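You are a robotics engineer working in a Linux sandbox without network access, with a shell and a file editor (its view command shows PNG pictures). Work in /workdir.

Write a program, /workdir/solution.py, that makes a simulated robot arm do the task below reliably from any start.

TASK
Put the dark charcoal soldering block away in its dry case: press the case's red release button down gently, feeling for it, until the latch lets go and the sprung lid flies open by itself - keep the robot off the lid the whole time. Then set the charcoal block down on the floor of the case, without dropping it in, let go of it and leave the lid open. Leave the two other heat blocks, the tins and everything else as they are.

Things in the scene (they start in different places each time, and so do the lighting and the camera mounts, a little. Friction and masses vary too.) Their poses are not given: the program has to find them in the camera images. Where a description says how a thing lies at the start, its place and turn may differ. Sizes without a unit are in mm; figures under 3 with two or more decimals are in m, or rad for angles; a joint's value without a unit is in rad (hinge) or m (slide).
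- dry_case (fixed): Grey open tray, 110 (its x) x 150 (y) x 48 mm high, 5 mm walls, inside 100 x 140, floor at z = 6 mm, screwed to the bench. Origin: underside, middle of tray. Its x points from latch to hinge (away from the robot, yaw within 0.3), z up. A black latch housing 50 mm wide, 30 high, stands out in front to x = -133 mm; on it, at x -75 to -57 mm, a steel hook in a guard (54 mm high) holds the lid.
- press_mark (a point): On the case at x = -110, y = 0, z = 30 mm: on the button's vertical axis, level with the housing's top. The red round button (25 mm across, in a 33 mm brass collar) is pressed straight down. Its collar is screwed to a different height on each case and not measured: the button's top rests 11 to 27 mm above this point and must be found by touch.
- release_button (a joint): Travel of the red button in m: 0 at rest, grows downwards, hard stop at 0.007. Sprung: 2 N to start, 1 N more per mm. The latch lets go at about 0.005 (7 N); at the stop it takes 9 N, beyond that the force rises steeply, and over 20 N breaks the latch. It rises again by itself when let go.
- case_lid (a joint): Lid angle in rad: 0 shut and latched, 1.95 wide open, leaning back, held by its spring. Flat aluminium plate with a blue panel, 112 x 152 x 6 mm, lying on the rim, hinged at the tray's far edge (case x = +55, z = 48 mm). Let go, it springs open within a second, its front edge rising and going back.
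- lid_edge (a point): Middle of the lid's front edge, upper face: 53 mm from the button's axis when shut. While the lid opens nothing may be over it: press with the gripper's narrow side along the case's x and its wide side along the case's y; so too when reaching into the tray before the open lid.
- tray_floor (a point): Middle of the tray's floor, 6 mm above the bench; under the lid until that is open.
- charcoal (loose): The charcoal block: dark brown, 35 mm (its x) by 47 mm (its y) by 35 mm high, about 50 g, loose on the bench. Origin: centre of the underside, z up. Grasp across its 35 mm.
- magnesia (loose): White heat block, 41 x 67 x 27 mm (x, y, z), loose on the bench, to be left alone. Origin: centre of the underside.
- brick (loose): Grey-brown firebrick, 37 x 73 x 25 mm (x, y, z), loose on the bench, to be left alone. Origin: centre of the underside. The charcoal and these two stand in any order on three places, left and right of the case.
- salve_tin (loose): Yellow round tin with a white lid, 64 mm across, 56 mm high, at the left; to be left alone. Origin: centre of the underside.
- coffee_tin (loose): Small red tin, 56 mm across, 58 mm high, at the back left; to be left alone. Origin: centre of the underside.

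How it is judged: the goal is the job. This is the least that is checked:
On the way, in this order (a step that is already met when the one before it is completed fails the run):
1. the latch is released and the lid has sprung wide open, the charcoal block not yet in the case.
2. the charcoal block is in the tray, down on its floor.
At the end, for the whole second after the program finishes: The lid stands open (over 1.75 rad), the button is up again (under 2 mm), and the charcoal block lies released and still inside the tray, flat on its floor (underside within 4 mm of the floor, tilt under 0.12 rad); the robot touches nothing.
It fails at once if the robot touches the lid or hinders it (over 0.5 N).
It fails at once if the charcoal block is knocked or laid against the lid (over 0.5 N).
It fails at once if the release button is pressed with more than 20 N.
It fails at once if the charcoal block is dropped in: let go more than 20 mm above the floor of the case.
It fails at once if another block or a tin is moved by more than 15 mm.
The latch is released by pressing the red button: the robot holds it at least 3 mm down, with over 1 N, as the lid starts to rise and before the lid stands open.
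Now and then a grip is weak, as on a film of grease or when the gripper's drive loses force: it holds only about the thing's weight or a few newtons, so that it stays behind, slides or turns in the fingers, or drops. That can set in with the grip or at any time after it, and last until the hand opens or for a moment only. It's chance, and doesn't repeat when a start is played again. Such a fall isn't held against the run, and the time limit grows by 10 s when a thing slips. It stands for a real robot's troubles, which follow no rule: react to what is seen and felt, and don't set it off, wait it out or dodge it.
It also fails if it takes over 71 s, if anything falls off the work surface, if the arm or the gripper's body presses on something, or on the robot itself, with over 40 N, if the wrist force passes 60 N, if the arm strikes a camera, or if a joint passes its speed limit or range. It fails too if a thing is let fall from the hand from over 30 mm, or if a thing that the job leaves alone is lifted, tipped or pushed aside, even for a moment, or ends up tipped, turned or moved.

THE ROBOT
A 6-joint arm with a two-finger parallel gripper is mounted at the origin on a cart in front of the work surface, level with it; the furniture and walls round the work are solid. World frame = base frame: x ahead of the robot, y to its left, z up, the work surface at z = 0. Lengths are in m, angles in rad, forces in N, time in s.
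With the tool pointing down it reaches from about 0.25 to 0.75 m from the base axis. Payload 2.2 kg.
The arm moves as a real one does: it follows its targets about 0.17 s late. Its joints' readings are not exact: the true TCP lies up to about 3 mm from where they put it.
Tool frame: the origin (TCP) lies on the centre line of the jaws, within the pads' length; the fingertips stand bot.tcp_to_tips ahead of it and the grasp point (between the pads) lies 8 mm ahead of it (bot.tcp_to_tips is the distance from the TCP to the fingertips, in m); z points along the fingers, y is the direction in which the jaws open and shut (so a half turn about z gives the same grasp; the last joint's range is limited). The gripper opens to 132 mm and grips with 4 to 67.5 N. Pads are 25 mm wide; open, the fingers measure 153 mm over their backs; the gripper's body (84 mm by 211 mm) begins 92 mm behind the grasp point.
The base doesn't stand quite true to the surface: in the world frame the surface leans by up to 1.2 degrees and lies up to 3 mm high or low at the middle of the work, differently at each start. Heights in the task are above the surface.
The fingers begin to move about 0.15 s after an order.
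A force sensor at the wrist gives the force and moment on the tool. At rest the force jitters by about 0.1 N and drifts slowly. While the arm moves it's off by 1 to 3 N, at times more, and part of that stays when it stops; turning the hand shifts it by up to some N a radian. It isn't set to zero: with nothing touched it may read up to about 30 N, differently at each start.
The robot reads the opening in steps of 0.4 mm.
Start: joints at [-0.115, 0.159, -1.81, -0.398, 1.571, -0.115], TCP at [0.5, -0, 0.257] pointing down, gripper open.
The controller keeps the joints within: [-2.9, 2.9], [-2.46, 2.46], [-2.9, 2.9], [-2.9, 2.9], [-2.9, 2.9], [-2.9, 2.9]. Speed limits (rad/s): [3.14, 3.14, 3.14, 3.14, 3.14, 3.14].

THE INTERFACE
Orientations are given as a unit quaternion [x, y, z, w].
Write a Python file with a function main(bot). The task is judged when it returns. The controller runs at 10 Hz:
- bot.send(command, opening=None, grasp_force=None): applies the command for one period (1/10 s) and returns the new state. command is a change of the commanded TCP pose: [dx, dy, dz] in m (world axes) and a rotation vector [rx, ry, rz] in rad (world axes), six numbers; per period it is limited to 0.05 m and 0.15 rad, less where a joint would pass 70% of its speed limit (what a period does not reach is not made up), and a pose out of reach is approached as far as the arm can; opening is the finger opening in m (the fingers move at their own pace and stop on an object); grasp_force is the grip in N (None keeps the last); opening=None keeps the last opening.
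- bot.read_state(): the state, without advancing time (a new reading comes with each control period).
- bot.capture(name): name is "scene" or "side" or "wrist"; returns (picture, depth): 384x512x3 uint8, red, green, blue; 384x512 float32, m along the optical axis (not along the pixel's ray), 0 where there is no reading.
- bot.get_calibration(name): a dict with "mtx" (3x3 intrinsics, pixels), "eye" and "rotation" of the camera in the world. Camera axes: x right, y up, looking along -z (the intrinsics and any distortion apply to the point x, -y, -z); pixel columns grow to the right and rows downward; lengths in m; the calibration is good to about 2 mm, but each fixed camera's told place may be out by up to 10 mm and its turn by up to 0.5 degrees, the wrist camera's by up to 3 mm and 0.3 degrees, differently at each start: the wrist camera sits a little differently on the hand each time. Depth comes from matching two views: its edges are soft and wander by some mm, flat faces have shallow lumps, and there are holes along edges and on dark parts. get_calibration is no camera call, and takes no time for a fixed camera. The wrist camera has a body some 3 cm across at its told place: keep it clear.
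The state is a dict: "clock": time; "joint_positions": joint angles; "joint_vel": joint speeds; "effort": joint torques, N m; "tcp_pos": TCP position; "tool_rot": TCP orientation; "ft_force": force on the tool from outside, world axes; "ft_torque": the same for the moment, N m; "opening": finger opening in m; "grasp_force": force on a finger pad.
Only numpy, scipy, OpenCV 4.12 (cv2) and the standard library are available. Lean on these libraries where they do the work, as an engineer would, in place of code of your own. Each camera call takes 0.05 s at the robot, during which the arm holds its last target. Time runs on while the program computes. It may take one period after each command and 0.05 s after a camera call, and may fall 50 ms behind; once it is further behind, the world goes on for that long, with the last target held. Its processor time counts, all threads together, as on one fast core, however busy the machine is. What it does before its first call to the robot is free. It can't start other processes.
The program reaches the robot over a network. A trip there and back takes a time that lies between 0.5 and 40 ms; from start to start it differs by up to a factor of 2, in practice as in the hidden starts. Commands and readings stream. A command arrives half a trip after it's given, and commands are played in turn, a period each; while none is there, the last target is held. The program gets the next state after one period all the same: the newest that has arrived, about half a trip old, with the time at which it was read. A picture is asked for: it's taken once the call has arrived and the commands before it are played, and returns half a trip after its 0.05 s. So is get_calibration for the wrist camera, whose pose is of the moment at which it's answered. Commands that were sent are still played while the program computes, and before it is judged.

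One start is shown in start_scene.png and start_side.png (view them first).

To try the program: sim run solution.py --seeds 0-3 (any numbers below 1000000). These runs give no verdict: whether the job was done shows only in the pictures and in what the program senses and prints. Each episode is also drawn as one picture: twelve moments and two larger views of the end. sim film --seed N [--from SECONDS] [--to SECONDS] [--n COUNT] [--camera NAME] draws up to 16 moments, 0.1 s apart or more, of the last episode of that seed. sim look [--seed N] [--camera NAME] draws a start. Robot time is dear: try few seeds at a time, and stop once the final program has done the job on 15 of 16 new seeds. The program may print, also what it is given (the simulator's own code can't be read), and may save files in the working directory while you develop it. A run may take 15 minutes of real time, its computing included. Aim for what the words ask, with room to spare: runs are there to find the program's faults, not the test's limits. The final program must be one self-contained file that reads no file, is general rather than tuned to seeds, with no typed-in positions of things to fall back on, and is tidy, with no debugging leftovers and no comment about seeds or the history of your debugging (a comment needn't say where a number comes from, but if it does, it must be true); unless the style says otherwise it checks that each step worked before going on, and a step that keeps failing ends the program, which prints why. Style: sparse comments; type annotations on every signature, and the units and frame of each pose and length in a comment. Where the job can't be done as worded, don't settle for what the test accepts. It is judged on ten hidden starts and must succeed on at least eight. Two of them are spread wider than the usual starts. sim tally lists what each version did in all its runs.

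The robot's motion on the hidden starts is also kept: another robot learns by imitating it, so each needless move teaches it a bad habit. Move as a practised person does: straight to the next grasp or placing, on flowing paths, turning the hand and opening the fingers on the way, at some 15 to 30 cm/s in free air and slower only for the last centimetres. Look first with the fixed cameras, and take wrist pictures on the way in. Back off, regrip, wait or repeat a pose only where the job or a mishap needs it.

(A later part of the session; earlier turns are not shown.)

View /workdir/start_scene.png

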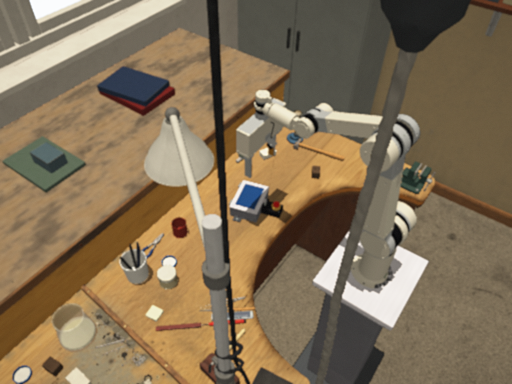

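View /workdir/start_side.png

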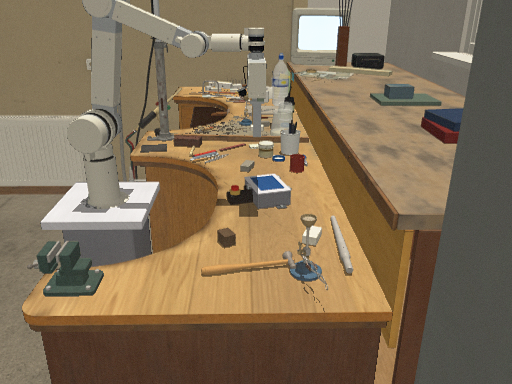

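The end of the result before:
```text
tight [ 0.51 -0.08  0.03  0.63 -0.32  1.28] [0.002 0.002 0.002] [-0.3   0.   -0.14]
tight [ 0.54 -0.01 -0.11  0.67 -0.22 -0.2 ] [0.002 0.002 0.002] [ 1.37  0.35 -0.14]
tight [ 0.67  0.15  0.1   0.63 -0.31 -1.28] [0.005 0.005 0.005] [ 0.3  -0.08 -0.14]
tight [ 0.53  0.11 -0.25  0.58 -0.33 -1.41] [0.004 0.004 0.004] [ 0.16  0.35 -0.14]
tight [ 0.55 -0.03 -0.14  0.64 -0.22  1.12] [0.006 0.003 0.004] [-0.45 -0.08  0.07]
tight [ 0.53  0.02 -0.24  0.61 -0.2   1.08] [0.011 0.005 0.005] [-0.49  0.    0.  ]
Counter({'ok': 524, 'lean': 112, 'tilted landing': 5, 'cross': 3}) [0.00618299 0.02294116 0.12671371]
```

```bash
cd /workdir; md5sum solution.py; sim run solution.py --seeds 1000-1007
```

```text
3a630042b9204243eadeeb18f6d37237  solution.py
seed 1000: ran (12.36 s, 0.06 s of it while the program computed)
  peaks (forces smoothed over 0.04 s; joint_speed as a share of its limit): {'wrist_N': 9.84, 'joint_speed': 0.23}
  printed:
    lid open at 3.5 s
    the block lies in the open case at 11.1 s
seed 1001: ran (13.61 s, 0.06 s of it while the program computed)
  peaks (forces smoothed over 0.04 s; joint_speed as a share of its limit): {'wrist_N': 9.79, 'joint_speed': 0.37}
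  printed:
    lid open at 3.7 s
    the block lies in the open case at 12.3 s
seed 1002: ran (13.42 s, 0.06 s of it while the program computed)
  peaks (forces smoothed over 0.04 s; joint_speed as a share of its limit): {'wrist_N': 9.15, 'joint_speed': 0.4}
  printed:
    lid open at 3.6 s
    the block lies in the open case at 12.1 s
seed 1003: ran (12.53 s, 0.05 s of it while the program computed)
  peaks (forces smoothed over 0.04 s; joint_speed as a share of its limit): {'wrist_N': 9.26, 'joint_speed': 0.23}
  printed:
    lid open at 3.4 s
    the block lies in the open case at 11.2 s
seed 1004: ran (12.37 s, 0.07 s of it while the program computed)
  peaks (forces smoothed over 0.04 s; joint_speed as a share of its limit): {'wrist_N': 9.46, 'joint_speed': 0.24}
  printed:
    lid open at 3.6 s
    the block lies in the open case at 11.1 s
seed 1005: ran (12.84 s, 0.06 s of it while the program computed)
  peaks (forces smoothed over 0.04 s; joint_speed as a share of its limit): {'wrist_N': 9.87, 'joint_speed': 0.28}
  printed:
    lid open at 3.4 s
    the block lies in the open case at 11.5 s
seed 1006: ran (11.98 s)
  peaks (forces smoothed over 0.04 s; joint_speed as a share of its limit): {'wrist_N': 9.88, 'joint_speed': 0.22}
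  printed:
    lid open at 3.3 s
    the block lies in the open case at 10.7 s
seed 1007: ran (14.02 s)
  peaks (forces smoothed over 0.04 s; joint_speed as a share of its limit): {'wrist_N': 9.42, 'joint_speed': 0.43}
  printed:
    lid open at 3.9 s
    the block lies in the open case at 12.7 s
seed 1000 drawn, picture: /workdir/pics/film_57_1000.png
seed 1001 drawn, picture: /workdir/pics/film_57_1001.png
seed 1002 drawn, picture: /workdir/pics/film_57_1002.png
seed 1003 drawn, picture: /workdir/pics/film_57_1003.png
seed 1004 drawn, picture: /workdir/pics/film_57_1004.png
seed 1005 drawn, picture: /workdir/pics/film_57_1005.png
seed 1006 drawn, picture: /workdir/pics/film_57_1006.png
seed 1007 drawn, picture: /workdir/pics/film_57_1007.png
8 run
```

```bash
cd /workdir; sim run solution.py --seeds 1008-1015; python3 -c "
import cv2,glob,numpy as np
F=sorted(glob.glob('pics/film_*_10??.png'),key=lambda f:f[-8:])
for k in(0,1):
  I=[]
  for f in F[8*k:8*k+8]:
    m=cv2.imread(f);I.append(cv2.putText(cv2.resize(m[675:],None,fx=.8,fy=.8),f[-8:-4],(10,340),0,1,(255,255,255),2))
  cv2.imwrite(f'dev/end{k}.png',np.vstack([np.hstack(I[i:i+2]) for i in range(0,8,2)]))"
```

View /workdir/dev/end0.png

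View /workdir/dev/end1.png

```text
seed 1008: ran (15.33 s, 0.07 s of it while the program computed)
  peaks (forces smoothed over 0.04 s; joint_speed as a share of its limit): {'wrist_N': 8.96, 'joint_speed': 0.38}
  printed:
    lid open at 4.1 s
    the block lies in the open case at 14.0 s
seed 1009: ran (12.73 s, 0.06 s of it while the program computed)
  peaks (forces smoothed over 0.04 s; joint_speed as a share of its limit): {'wrist_N': 9.68, 'joint_speed': 0.42}
  printed:
    lid open at 3.4 s
    the block lies in the open case at 11.4 s
seed 1010: ran (11.17 s, 0.05 s of it while the program computed)
  peaks (forces smoothed over 0.04 s; joint_speed as a share of its limit): {'wrist_N': 8.79, 'joint_speed': 0.27}
  printed:
    lid open at 3.2 s
    the block lies in the open case at 9.9 s
seed 1011: ran (11.53 s, 0.07 s of it while the program computed)
  peaks (forces smoothed over 0.04 s; joint_speed as a share of its limit): {'wrist_N': 8.94, 'joint_speed': 0.25}
  printed:
    lid open at 3.5 s
    the block lies in the open case at 10.2 s
seed 1012: ran (12.02 s)
  peaks (forces smoothed over 0.04 s; joint_speed as a share of its limit): {'wrist_N': 9.77, 'joint_speed': 0.32}
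  printed:
    lid open at 3.4 s
    the block lies in the open case at 10.7 s
seed 1013: ran (11.24 s, 0.05 s of it while the program computed)
  peaks (forces smoothed over 0.04 s; joint_speed as a share of its limit): {'wrist_N': 9.53, 'joint_speed': 0.27}
  printed:
    lid open at 3.3 s
    the block lies in the open case at 9.9 s
seed 1014: ran (13.28 s)
  peaks (forces smoothed over 0.04 s; joint_speed as a share of its limit): {'wrist_N': 9.65, 'joint_speed': 0.45}
  printed:
    lid open at 3.4 s
    the block lies in the open case at 12.0 s
seed 1015: ran (14.58 s, 0.07 s of it while the program computed)
  peaks (forces smoothed over 0.04 s; joint_speed as a share of its limit): {'wrist_N': 9.06, 'joint_speed': 0.33}
  printed:
    lid open at 3.8 s
    the block slipped from the fingers
    the block lies in the open case at 13.3 s
seed 1008 drawn, picture: /workdir/pics/film_65_1008.png
seed 1009 drawn, picture: /workdir/pics/film_65_1009.png
seed 1010 drawn, picture: /workdir/pics/film_65_1010.png
seed 1011 drawn, picture: /workdir/pics/film_65_1011.png
seed 1012 drawn, picture: /workdir/pics/film_65_1012.png
seed 1013 drawn, picture: /workdir/pics/film_65_1013.png
seed 1014 drawn, picture: /workdir/pics/film_65_1014.png
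seed 1015 drawn, picture: /workdir/pics/film_65_1015.png
8 run
```

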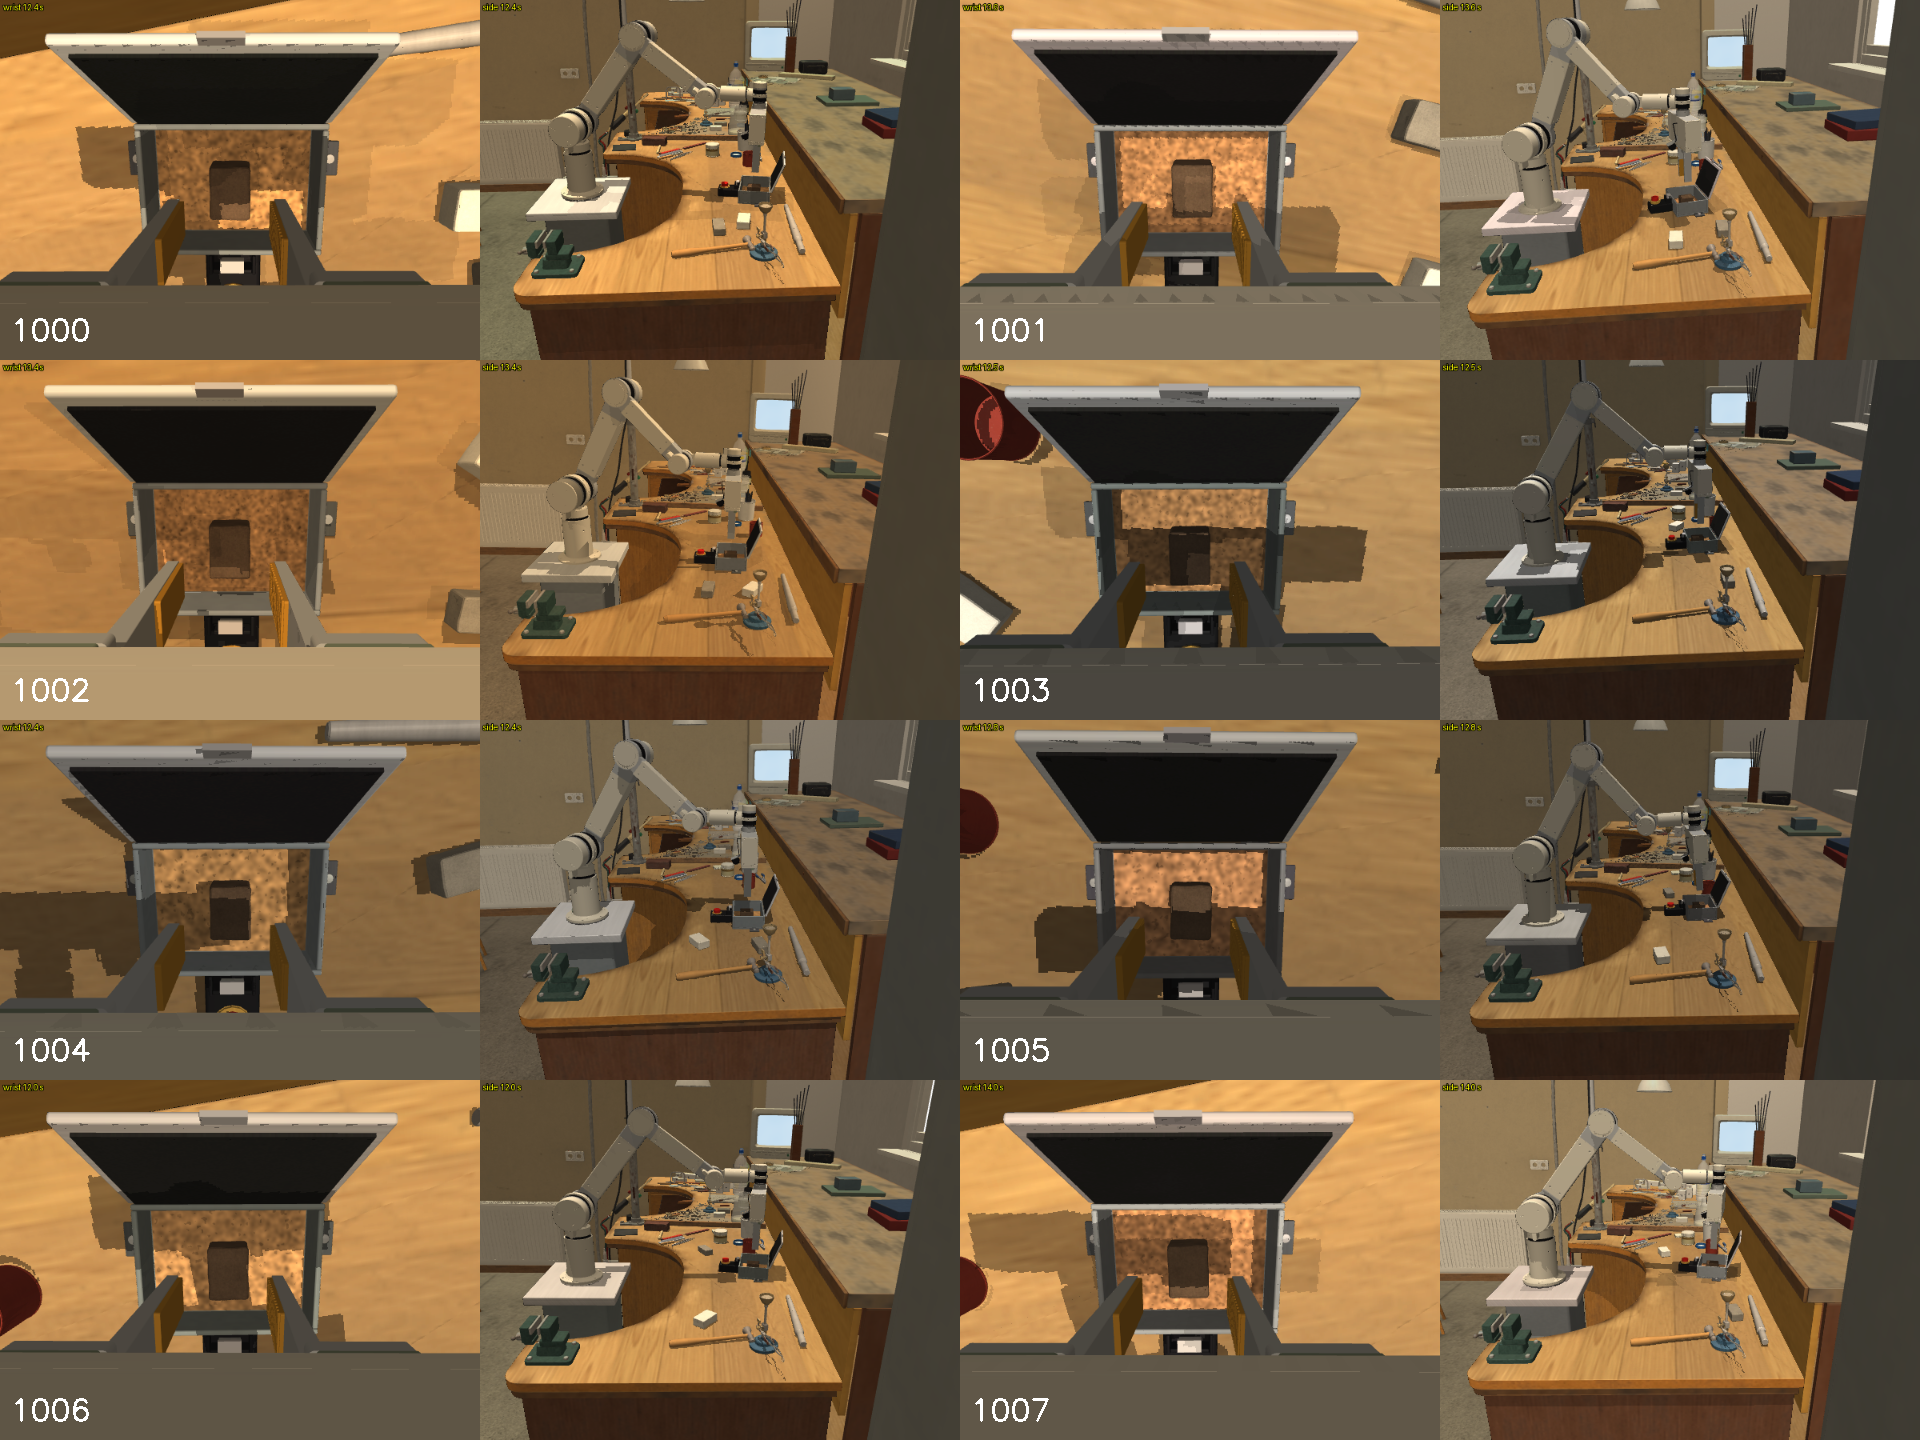

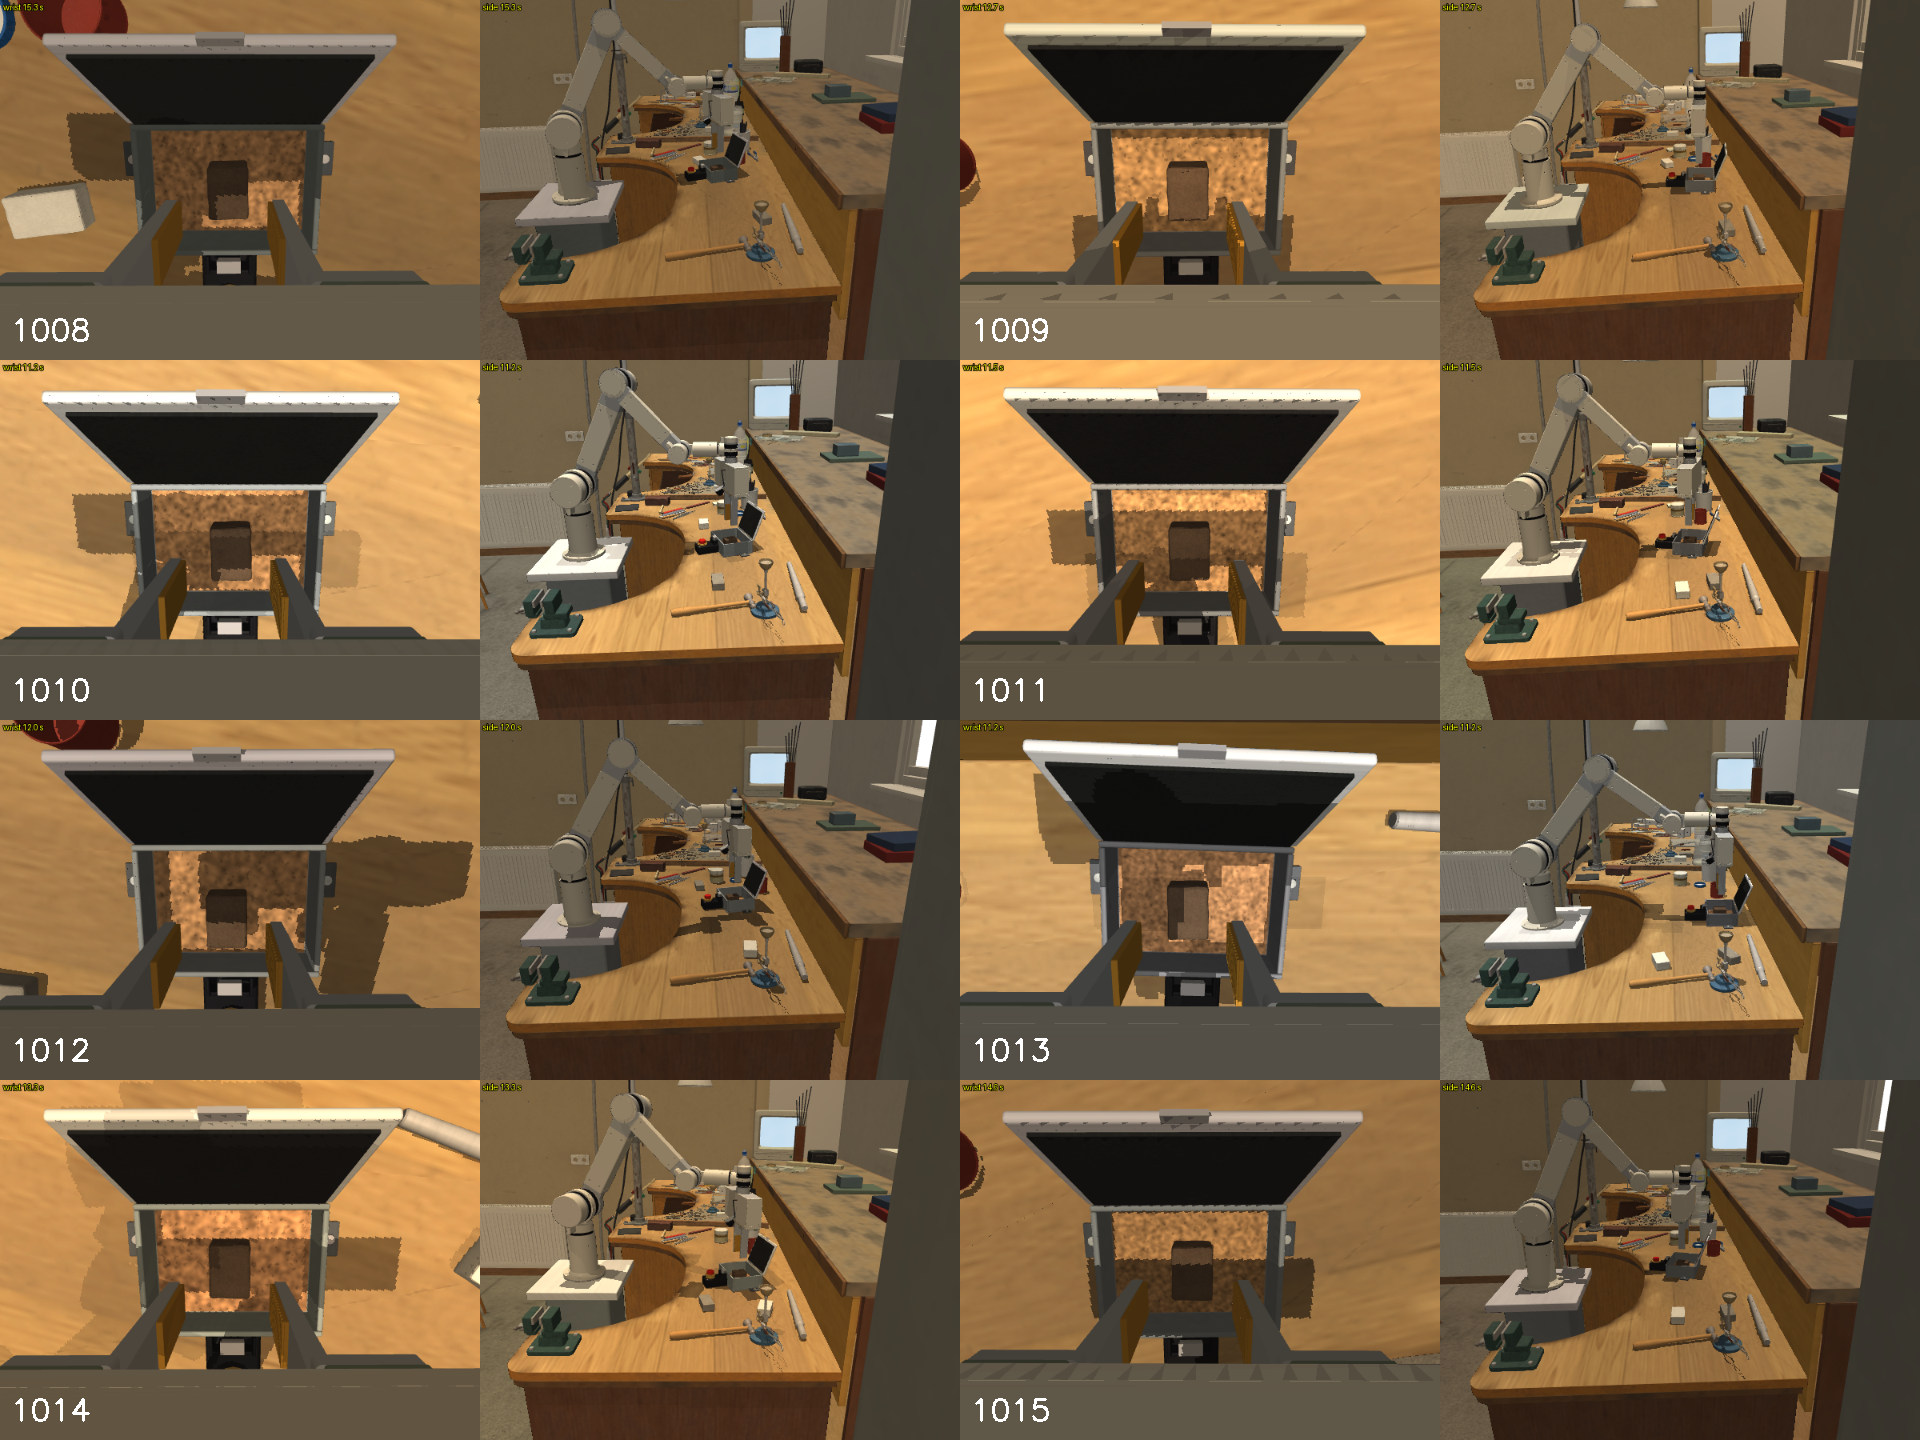

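```bash
cd /workdir; f=$(sim film --seed 1015 --from 5.4 --to 9.9 --n 16 --camera wrist | sed 's/.*: //'); cp $f dev/o.png; sim tally | tail -20; md5sum solution.py; wc -l solution.py; python3 - <<'E'
import ast
for n in ast.walk(ast.parse(open('/workdir/solution.py').read())):
    if isinstance(n,ast.FunctionDef) and (n.returns is None or any(a.annotation is None and a.arg!='self' for a in n.args.args)): print('unannotated',n.name)
E
```

View /workdir/dev/o.png

```text
version 1, dev/grab.py: 6 runs, on seeds 0-5; peak wrist force 0 N, highest fall 0 mm, largest shift of a thing to be left alone 0 mm
version 2, dev/grab.py: 18 runs, on seeds 6-23; peak wrist force 0 N, highest fall 0 mm, largest shift of a thing to be left alone 0 mm
version 3, dev/probe.py: 1 runs, on seeds 0; peak wrist force 9 N, highest fall 0 mm, largest shift of a thing to be left alone 0 mm
version 4, dev/dbg.py: 2 runs, on seeds 0-1; peak wrist force 10 N, highest fall 0 mm, largest shift of a thing to be left alone 0 mm
version 5, dev/dbg.py: 4 runs, on seeds 0,2-4; peak wrist force 10 N, highest fall 1 mm, largest shift of a thing to be left alone 0 mm
version 6, dev/dbg.py: 6 runs, on seeds 4-9; peak wrist force 10 N, highest fall 0 mm, largest shift of a thing to be left alone 0 mm
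version 7, dev/dbg.py: 3 runs, on seeds 10-12; peak wrist force 10 N, highest fall 74 mm, largest shift of a thing to be left alone 0 mm
version 8, dev/dbg.py: 6 runs, on seeds 13-18; peak wrist force 64 N, highest fall 68 mm, largest shift of a thing to be left alone 0 mm
version 9, dev/dbg.py: 3 runs, on seeds 13-14,16; peak wrist force 10 N, highest fall 59 mm, largest shift of a thing to be left alone 0 mm
version 10, solution.py as it stands: 16 runs, on seeds 1000-1015; peak wrist force 10 N, highest fall 0 mm, largest shift of a thing to be left alone 0 mm
3a630042b9204243eadeeb18f6d37237  solution.py
835 solution.py
```

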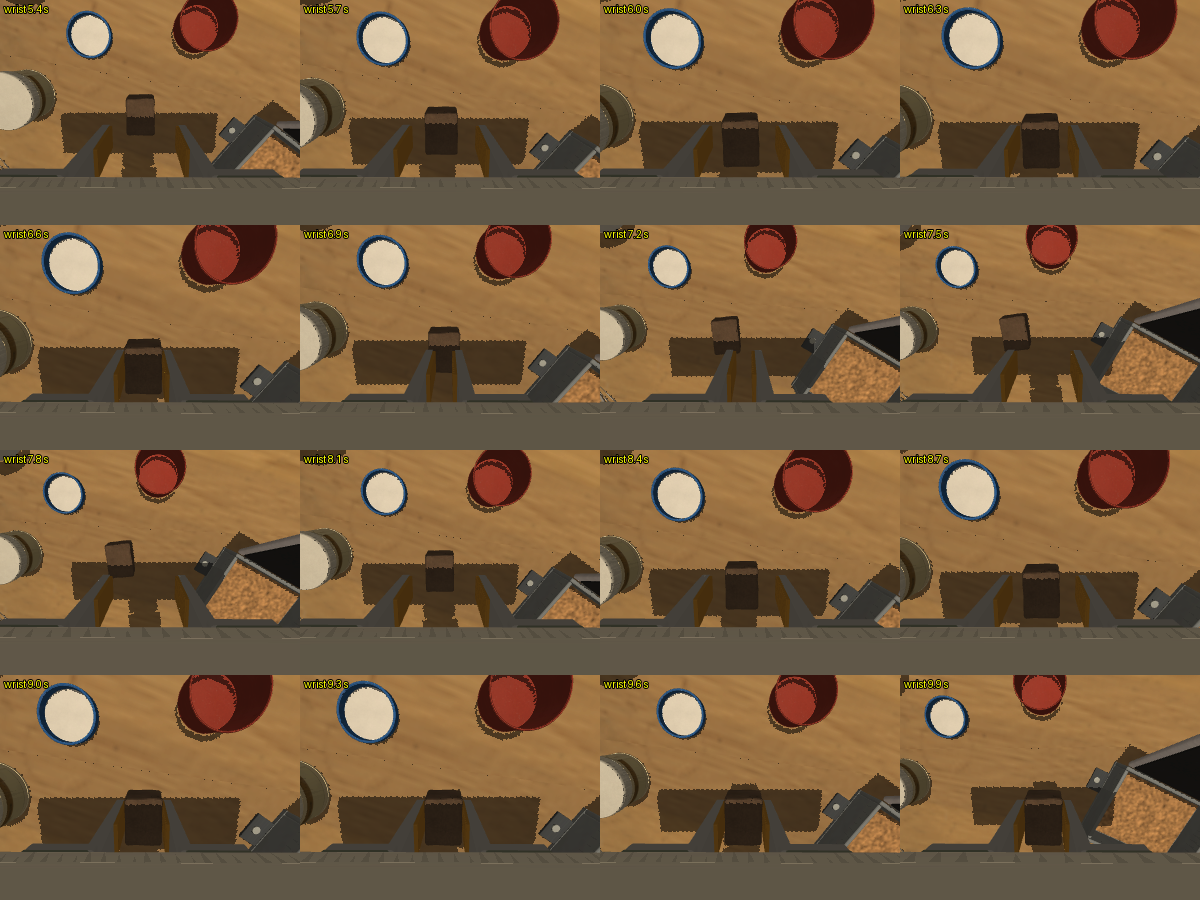

